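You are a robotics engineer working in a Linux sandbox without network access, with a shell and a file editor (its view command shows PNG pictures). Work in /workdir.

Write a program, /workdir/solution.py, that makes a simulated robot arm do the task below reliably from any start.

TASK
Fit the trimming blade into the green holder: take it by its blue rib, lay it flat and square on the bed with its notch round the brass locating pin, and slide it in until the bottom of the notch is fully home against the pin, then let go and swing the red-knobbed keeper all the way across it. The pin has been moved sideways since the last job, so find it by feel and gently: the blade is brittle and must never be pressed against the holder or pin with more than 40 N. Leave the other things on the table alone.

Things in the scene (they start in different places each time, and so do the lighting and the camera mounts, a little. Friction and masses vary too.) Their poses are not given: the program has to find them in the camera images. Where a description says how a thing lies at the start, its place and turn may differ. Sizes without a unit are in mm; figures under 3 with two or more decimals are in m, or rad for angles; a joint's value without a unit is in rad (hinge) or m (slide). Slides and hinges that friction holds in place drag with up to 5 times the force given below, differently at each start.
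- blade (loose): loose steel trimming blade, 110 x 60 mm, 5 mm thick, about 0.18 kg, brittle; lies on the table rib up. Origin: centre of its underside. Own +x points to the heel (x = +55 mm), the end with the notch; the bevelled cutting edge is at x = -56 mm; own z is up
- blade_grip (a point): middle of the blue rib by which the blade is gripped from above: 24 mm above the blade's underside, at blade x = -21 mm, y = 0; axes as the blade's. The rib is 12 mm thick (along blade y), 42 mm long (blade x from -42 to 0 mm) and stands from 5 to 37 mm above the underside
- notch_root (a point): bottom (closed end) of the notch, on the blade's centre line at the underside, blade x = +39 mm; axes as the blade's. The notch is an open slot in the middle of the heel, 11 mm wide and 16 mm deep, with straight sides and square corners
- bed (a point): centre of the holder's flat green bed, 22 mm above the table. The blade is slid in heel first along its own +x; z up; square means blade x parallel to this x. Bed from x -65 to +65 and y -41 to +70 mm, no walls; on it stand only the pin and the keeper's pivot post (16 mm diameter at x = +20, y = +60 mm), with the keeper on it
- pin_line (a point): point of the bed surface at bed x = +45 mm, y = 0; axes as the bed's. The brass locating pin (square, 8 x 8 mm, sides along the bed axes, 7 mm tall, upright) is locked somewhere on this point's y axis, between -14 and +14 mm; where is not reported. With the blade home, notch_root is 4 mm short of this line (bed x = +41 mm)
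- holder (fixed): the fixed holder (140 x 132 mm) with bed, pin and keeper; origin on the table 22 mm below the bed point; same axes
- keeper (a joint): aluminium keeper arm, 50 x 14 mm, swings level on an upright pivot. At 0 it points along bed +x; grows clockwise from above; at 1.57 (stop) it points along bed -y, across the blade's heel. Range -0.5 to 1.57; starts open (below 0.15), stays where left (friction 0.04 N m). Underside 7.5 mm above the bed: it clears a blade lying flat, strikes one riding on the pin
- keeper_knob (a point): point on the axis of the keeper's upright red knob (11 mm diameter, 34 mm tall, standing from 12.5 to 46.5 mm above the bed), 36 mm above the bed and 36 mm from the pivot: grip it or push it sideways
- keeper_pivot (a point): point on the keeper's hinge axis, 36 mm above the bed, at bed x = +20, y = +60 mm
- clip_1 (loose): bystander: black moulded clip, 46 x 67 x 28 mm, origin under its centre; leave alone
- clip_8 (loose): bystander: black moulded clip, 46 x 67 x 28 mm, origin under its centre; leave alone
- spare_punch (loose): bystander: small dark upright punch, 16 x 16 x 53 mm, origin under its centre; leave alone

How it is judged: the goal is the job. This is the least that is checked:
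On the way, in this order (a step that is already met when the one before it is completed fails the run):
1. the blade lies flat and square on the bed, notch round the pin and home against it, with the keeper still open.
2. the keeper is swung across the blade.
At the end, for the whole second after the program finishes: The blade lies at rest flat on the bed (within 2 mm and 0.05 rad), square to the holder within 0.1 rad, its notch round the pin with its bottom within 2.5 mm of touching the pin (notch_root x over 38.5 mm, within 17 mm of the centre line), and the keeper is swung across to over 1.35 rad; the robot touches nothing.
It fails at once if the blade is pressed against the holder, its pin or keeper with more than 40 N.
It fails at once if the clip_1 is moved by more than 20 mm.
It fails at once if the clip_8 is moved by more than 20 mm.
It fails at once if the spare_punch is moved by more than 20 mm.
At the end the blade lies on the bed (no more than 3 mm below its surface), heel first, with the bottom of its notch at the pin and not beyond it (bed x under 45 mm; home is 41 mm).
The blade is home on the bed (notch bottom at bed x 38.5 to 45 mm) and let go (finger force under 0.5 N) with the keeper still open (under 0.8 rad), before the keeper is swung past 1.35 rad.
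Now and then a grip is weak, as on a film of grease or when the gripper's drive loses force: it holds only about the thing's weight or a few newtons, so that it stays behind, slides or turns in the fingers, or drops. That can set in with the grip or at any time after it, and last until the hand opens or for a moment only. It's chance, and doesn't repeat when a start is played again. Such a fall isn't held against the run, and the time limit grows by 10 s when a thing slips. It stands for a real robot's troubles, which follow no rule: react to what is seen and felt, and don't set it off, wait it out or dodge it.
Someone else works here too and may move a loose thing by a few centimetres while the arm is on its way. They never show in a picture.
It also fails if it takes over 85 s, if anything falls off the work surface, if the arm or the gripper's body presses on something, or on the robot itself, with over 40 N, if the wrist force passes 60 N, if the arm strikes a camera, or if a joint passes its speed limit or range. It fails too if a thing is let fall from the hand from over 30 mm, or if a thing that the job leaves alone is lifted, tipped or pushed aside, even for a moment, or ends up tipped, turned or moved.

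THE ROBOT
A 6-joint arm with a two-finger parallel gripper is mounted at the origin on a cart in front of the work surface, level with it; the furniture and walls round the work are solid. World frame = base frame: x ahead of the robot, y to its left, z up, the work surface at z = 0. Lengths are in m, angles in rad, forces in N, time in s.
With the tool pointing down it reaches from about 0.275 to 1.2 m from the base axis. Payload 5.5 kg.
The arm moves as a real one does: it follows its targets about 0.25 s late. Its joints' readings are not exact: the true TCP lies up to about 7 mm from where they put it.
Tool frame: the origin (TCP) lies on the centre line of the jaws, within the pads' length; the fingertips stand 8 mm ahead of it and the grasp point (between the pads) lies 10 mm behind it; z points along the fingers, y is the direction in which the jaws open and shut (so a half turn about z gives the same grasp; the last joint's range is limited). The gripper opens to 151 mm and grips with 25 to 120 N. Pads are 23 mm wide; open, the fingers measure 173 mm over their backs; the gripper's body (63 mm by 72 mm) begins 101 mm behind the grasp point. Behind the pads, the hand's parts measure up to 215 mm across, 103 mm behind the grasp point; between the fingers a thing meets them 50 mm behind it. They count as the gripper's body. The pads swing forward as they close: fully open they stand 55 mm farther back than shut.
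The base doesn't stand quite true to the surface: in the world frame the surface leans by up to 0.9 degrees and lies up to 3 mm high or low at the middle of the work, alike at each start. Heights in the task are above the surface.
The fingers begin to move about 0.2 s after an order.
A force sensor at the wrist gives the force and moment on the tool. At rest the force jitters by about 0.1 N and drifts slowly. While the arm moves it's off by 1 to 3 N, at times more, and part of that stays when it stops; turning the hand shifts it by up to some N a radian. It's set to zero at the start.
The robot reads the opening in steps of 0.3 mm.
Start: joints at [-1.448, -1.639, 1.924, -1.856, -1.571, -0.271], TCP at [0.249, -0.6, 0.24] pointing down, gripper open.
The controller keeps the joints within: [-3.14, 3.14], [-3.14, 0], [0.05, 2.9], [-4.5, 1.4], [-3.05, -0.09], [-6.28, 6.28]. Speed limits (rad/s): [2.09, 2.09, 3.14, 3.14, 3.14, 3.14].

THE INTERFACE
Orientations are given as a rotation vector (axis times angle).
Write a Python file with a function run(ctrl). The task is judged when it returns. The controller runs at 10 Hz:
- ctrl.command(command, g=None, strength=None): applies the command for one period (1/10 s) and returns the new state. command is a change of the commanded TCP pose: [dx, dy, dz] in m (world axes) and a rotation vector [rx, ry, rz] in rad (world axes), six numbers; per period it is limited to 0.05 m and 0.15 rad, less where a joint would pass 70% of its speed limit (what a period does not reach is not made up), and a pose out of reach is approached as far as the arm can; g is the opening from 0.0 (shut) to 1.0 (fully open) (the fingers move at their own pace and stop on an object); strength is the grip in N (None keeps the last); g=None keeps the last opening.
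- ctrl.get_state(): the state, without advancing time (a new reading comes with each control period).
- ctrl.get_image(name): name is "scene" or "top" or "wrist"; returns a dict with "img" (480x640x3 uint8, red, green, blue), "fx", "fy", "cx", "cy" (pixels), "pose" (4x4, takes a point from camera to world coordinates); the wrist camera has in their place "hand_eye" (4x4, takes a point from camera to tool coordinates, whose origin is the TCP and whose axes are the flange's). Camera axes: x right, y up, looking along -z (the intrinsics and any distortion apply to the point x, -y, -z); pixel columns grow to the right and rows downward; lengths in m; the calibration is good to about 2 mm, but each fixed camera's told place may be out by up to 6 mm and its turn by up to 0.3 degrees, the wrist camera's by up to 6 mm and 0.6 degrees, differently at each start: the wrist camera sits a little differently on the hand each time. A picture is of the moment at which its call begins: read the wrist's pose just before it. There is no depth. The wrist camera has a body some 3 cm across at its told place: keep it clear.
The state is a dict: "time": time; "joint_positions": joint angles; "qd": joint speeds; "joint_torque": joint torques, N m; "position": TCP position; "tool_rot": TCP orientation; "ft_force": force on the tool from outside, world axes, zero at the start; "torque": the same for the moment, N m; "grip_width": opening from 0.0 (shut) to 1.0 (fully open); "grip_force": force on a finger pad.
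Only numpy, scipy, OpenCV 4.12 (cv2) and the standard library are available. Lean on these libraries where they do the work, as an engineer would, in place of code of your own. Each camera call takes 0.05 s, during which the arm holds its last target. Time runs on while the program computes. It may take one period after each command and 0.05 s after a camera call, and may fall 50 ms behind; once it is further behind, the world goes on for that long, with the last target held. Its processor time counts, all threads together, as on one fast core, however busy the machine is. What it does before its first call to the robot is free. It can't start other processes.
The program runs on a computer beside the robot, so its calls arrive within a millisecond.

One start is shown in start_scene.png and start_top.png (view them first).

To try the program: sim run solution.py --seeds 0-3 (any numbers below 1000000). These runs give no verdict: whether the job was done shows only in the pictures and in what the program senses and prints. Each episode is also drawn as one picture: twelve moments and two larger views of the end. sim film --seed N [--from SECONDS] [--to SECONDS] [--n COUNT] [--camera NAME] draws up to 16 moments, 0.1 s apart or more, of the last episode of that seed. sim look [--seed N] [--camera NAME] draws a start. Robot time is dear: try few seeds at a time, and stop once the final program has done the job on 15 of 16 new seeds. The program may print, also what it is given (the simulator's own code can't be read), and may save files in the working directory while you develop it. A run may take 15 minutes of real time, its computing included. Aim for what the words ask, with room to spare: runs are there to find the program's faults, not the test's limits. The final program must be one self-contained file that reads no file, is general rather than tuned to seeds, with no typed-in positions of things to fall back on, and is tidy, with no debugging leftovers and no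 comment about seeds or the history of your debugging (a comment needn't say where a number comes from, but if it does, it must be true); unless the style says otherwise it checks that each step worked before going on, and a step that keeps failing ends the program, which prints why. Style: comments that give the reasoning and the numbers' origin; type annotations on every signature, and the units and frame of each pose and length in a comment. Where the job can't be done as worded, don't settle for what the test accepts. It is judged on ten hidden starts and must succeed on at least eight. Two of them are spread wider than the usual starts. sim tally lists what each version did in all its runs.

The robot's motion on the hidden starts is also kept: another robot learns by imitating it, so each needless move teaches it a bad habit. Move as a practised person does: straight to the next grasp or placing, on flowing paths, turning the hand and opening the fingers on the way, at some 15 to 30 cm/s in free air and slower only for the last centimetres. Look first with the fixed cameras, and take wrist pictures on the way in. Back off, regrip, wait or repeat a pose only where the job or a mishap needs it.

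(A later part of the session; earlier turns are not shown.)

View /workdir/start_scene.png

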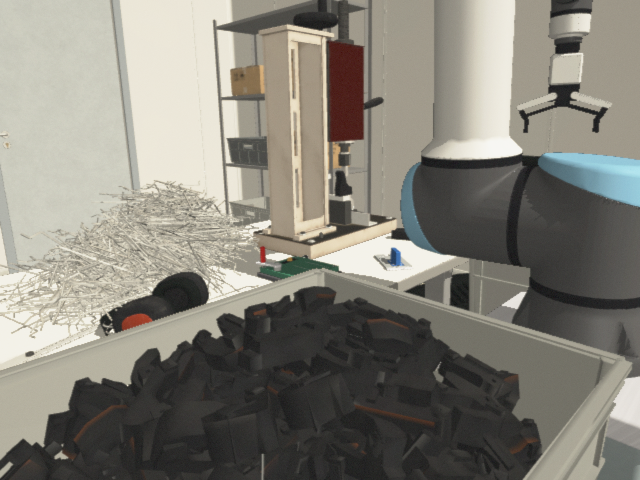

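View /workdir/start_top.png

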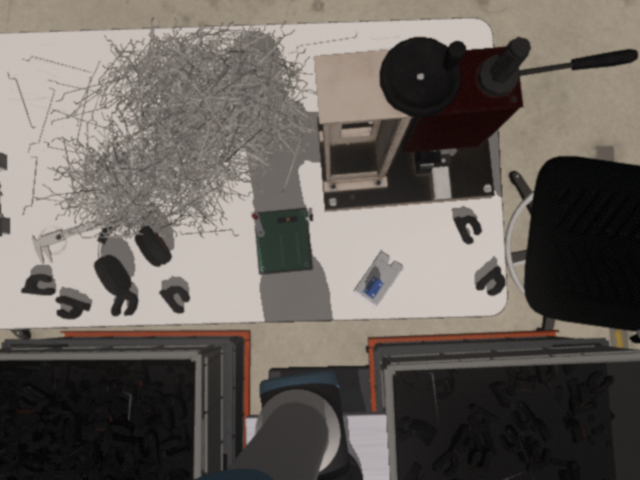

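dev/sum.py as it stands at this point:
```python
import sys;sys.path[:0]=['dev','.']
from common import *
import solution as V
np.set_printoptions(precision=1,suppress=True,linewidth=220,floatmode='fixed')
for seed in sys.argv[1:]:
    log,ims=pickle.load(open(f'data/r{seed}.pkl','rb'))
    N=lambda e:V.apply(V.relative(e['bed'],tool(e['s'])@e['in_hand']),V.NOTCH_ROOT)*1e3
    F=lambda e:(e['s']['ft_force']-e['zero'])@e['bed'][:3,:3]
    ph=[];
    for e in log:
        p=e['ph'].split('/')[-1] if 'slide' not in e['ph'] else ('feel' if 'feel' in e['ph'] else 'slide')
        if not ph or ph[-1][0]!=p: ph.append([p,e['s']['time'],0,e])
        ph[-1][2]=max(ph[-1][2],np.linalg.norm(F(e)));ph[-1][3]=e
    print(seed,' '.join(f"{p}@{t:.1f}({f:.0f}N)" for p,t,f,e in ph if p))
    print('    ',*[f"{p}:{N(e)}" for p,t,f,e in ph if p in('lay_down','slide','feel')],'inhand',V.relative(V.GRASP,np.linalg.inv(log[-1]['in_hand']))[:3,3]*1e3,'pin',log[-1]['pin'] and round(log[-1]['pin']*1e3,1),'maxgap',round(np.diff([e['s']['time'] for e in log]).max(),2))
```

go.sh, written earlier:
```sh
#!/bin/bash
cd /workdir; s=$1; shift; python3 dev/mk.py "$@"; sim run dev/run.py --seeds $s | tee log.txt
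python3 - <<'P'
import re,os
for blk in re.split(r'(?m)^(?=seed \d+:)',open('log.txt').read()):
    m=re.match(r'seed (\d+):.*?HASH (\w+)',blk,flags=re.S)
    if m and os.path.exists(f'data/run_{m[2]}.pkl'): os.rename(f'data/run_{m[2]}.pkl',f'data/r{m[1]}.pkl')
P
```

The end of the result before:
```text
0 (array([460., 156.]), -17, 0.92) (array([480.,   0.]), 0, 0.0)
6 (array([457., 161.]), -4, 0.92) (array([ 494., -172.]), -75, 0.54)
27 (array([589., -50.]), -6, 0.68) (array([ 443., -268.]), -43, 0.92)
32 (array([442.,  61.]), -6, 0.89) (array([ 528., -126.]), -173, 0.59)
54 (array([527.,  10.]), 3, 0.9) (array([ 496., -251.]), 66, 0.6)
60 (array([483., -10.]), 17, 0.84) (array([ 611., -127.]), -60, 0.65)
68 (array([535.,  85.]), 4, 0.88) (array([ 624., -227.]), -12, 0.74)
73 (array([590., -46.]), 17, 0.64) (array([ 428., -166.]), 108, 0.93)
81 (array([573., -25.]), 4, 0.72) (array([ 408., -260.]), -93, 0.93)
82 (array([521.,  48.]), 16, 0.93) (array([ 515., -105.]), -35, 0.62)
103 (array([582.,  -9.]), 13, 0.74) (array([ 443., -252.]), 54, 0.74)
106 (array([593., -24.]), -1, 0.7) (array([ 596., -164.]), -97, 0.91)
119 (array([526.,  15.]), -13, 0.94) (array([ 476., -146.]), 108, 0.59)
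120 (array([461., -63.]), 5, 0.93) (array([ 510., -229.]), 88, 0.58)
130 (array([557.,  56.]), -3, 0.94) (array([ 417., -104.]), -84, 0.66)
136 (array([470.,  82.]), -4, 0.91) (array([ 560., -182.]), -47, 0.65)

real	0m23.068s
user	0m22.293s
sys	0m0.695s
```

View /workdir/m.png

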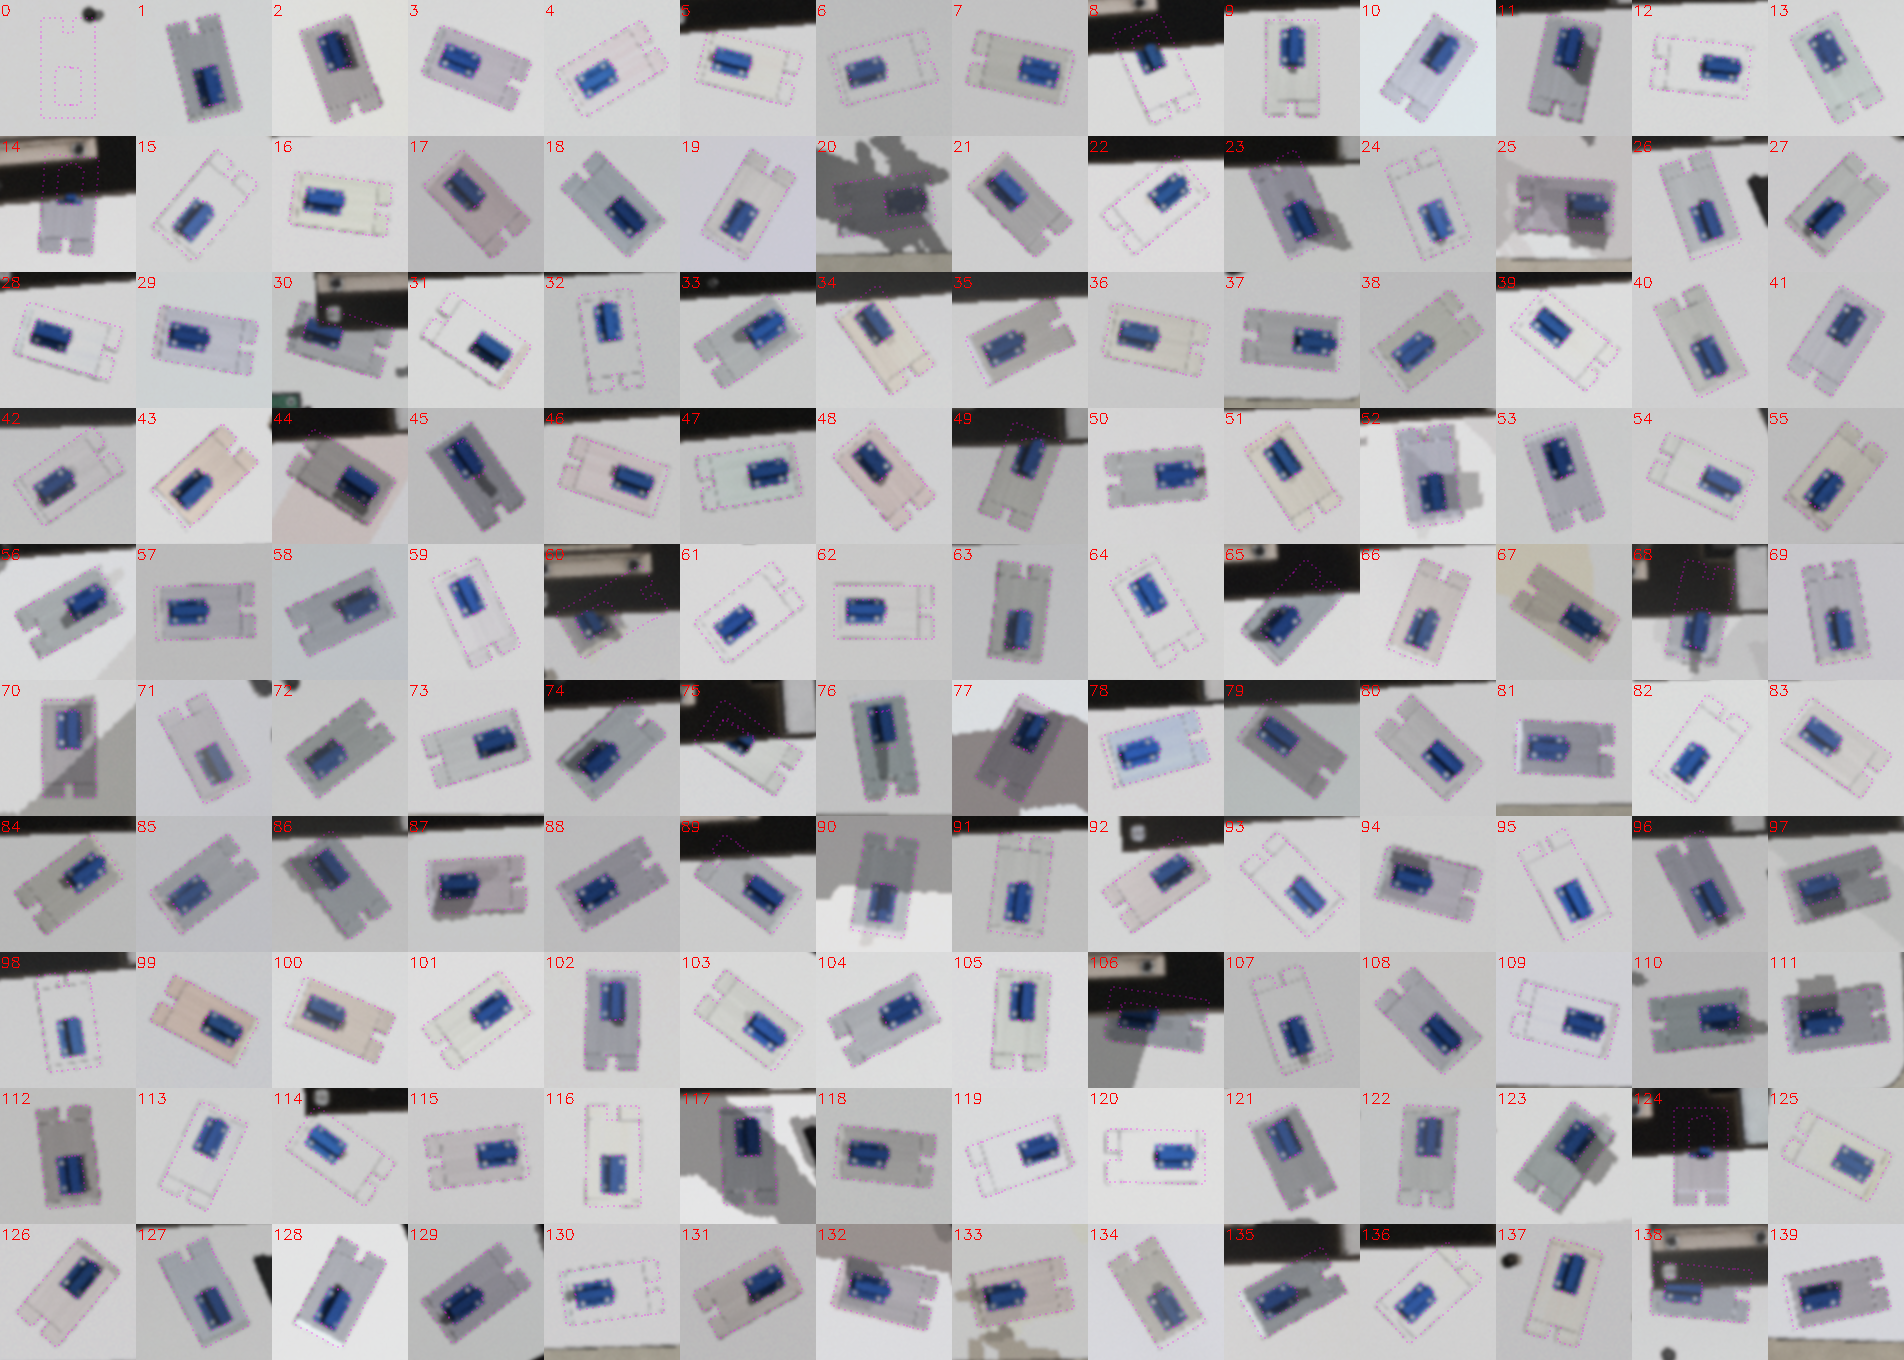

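```bash
cd /workdir; dev/go.sh 68,60,75,106,20,73 2>&1 | grep -v drawn; python3 dev/sum.py 68 60 75 106 20 73
```

```text
seed 68: stopped at 4.78 s: the force at the wrist passed 60 N (4.78 s, 0.53 s of it while the program computed)
  peaks (forces smoothed over 0.04 s; joint_speed as a share of its limit): {'wrist_N': 60.03, 'joint_speed': 0.2}; upsets: ['blade was moved 26 mm at 1.8 s']
  printed:
    Traceback (most recent call last):
      File "/workdir/dev/run.py", line 1082, in run
        try: _run(spy)
             ~~~~^^^^^
      File "/workdir/dev/run.py", line 1047, in run
        job.fit_blade()
        ~~~~~~~~~~~~~^^
      File "/workdir/dev/run.py", line 960, in fit_blade
        self.carry()
        ~~~~~~~~~~^^
      File "/workdir/dev/run.py", line 812, in carry
        arm.steer(start, rise)
        ~~~~~~~~~^^^^^^^^^^^^^
      File "/workdir/dev/run.py", line 536, in steer
        self.step(velocity * PERIOD)
        ~~~~~~~~~^^^^^^^^^^^^^^^^^^^
      File "/workdir/dev/run.py", line 526, in step
        self.state = self.ctrl.command(np.r_[change[:3], (new * old.inv()).as_rotvec()],
                     ~~~~~~~~~~~~~~~~~^^^^^^^^^^^^^^^^^^^^^^^^^^^^^^^^^^^^^^^^^^^^^^^^^^
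      File "/workdir/dev/run.py", line 1070, in command
        r=s.c.command(c,g,st);j=s.job
    Over: ended
    HASH ff4d56 bed [ 105.3 -307.1  -16. ] yaw -0.146 pin None off [ 1.6 -0.  -3.6] 5
seed 60: stopped at 4.41 s: the force at the wrist passed 60 N (4.41 s, 0.69 s of it while the program computed)
  peaks (forces smoothed over 0.04 s; joint_speed as a share of its limit): {'wrist_N': 68.96, 'joint_speed': 0.23}
  printed:
    Traceback (most recent call last):
      File "/workdir/dev/run.py", line 1082, in run
        try: _run(spy)
             ~~~~^^^^^
      File "/workdir/dev/run.py", line 1047, in run
        job.fit_blade()
        ~~~~~~~~~~~~~^^
      File "/workdir/dev/run.py", line 956, in fit_blade
        self.pick()
        ~~~~~~~~~^^
      File "/workdir/dev/run.py", line 768, in pick
        arm.ease()
        ~~~~~~~~^^
      File "/workdir/dev/run.py", line 569, in ease
        self.shift(np.asarray(back) - self.lead)
        ~~~~~~~~~~^^^^^^^^^^^^^^^^^^^^^^^^^^^^^^
      File "/workdir/dev/run.py", line 557, in shift
        self.step(np.r_[offset, 0, 0, 0])
        ~~~~~~~~~^^^^^^^^^^^^^^^^^^^^^^^^
      File "/workdir/dev/run.py", line 526, in step
        self.state = self.ctrl.command(np.r_[change[:3], (new * old.inv()).as_rotvec()],
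                     ~~~~~~~~~~~~~~~~~^^^^^^^^^^^^^^^^^^^^^^^^^^^^^^^^^^^^^^^^^^^^^^^^^^
      File "/workdir/dev/run.py", line 1070, in command
        r=s.c.command(c,g,st);j=s.job
    Over: ended
    HASH d45dfc bed [  96.5 -187.1  -22.1] yaw -1.31 pin None off [ 5.5  3.7 -2.2] 5
seed 75: ran (14.53 s, 0.73 s of it while the program computed)
  peaks (forces smoothed over 0.04 s; joint_speed as a share of its limit): {'wrist_N': 1.23, 'joint_speed': 0.46}; upsets: ['blade was moved 33 mm at 1.7 s']
  printed:
    2.9 s: the blade is not where it was last seen
    7.2 s: the blade is not where it was last seen
    11.7 s: the blade is not where it was last seen
    stopped: no camera shows the blade any more
    HASH bb9efb bed [-204.1  -93.3  -22. ] yaw -2.74 pin None off [-3.6 -2.4 -0.9] 12
seed 106: ran (29.85 s, 2.9 s of it while the program computed)
  peaks (forces smoothed over 0.04 s; joint_speed as a share of its limit): {'wrist_N': 15.76, 'joint_speed': 0.38}
  printed:
    20.0 s: the grip was weak and the blade stayed behind
    done: notch root at bed x = 40.9 mm, keeper at 1.58 rad
    HASH f60d31 bed [40.9 -5.8  2.5] yaw -0.005 pin -0.004991743868755468 off [ 1.5  0.2 -4.5] 9
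seed 20: ran (17.41 s, 0.21 s of it while the program computed)
  peaks (forces smoothed over 0.04 s; joint_speed as a share of its limit): {'wrist_N': 15.21, 'joint_speed': 0.47}; upsets: ['blade was moved 26 mm at 1.8 s']
  printed:
    done: notch root at bed x = 40.9 mm, keeper at 1.59 rad
    HASH a9648c bed [40.9  5.6  0.9] yaw 0.002 pin 0.005754918032786885 off [ 0.1  0.  -3.5] 5
seed 73: ran (17.24 s, 0.39 s of it while the program computed)
  peaks (forces smoothed over 0.04 s; joint_speed as a share of its limit): {'wrist_N': 12.46, 'joint_speed': 0.47}
  printed:
    done: notch root at bed x = 40.7 mm, keeper at 1.58 rad
    HASH f32746 bed [40.7  9.9  1.1] yaw 0.003 pin 0.011532954545454548 off [ 3.5 -2.1 -3.1] 5
6 run
68 pick@0.3(42N)
     inhand [0.0 0.0 0.0] pin None maxgap 0.27
60 pick@0.3(91N)
     inhand [0.0 0.0 0.0] pin None maxgap 0.27
75 pick@0.3(3N) withdraw@3.2(2N) pick@4.5(3N) withdraw@7.4(2N) pick@8.7(3N) withdraw@11.9(3N)
     inhand [0.0 0.0 0.0] pin None maxgap 0.36
106 pick@0.2(7N) carry@4.0(3N) lay_down@4.5(11N) slide@7.5(12N) feel@8.6(17N) slide@10.8(16N) release@12.3(11N) pick@13.0(14N) carry@19.9(3N) release@20.2(1N) pick@20.9(7N) slide@22.1(9N) release@22.5(6N) swing_keeper@23.2(8N) withdraw@27.5(3N)
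     lay_down:[ 21.5 -14.1   1.1] slide:[ 25.3 -13.9  -0.1] feel:[26.5 -4.5  0.3] slide:[40.6 -5.4 -1.0] slide:[41.1 -6.5  3.0] inhand [ 0.0 -0.5 -0.2] pin -5.0 maxgap 0.53
20 pick@0.3(8N) carry@4.4(4N) lay_down@4.8(11N) slide@8.3(17N) release@11.0(12N) swing_keeper@11.4(9N) withdraw@15.4(6N)
     lay_down:[21.4  5.2  0.3] slide:[41.4  5.3  0.5] inhand [ 0.1  0.0 -0.8] pin 5.3 maxgap 0.22
73 pick@0.2(7N) carry@4.5(3N) lay_down@5.0(8N) slide@8.0(12N) release@10.8(8N) swing_keeper@11.4(9N) withdraw@15.2(4N)
     lay_down:[21.3  9.2  0.8] slide:[41.2  9.6  0.5] inhand [ 0.9  0.2 -2.9] pin 10.0 maxgap 0.44
```

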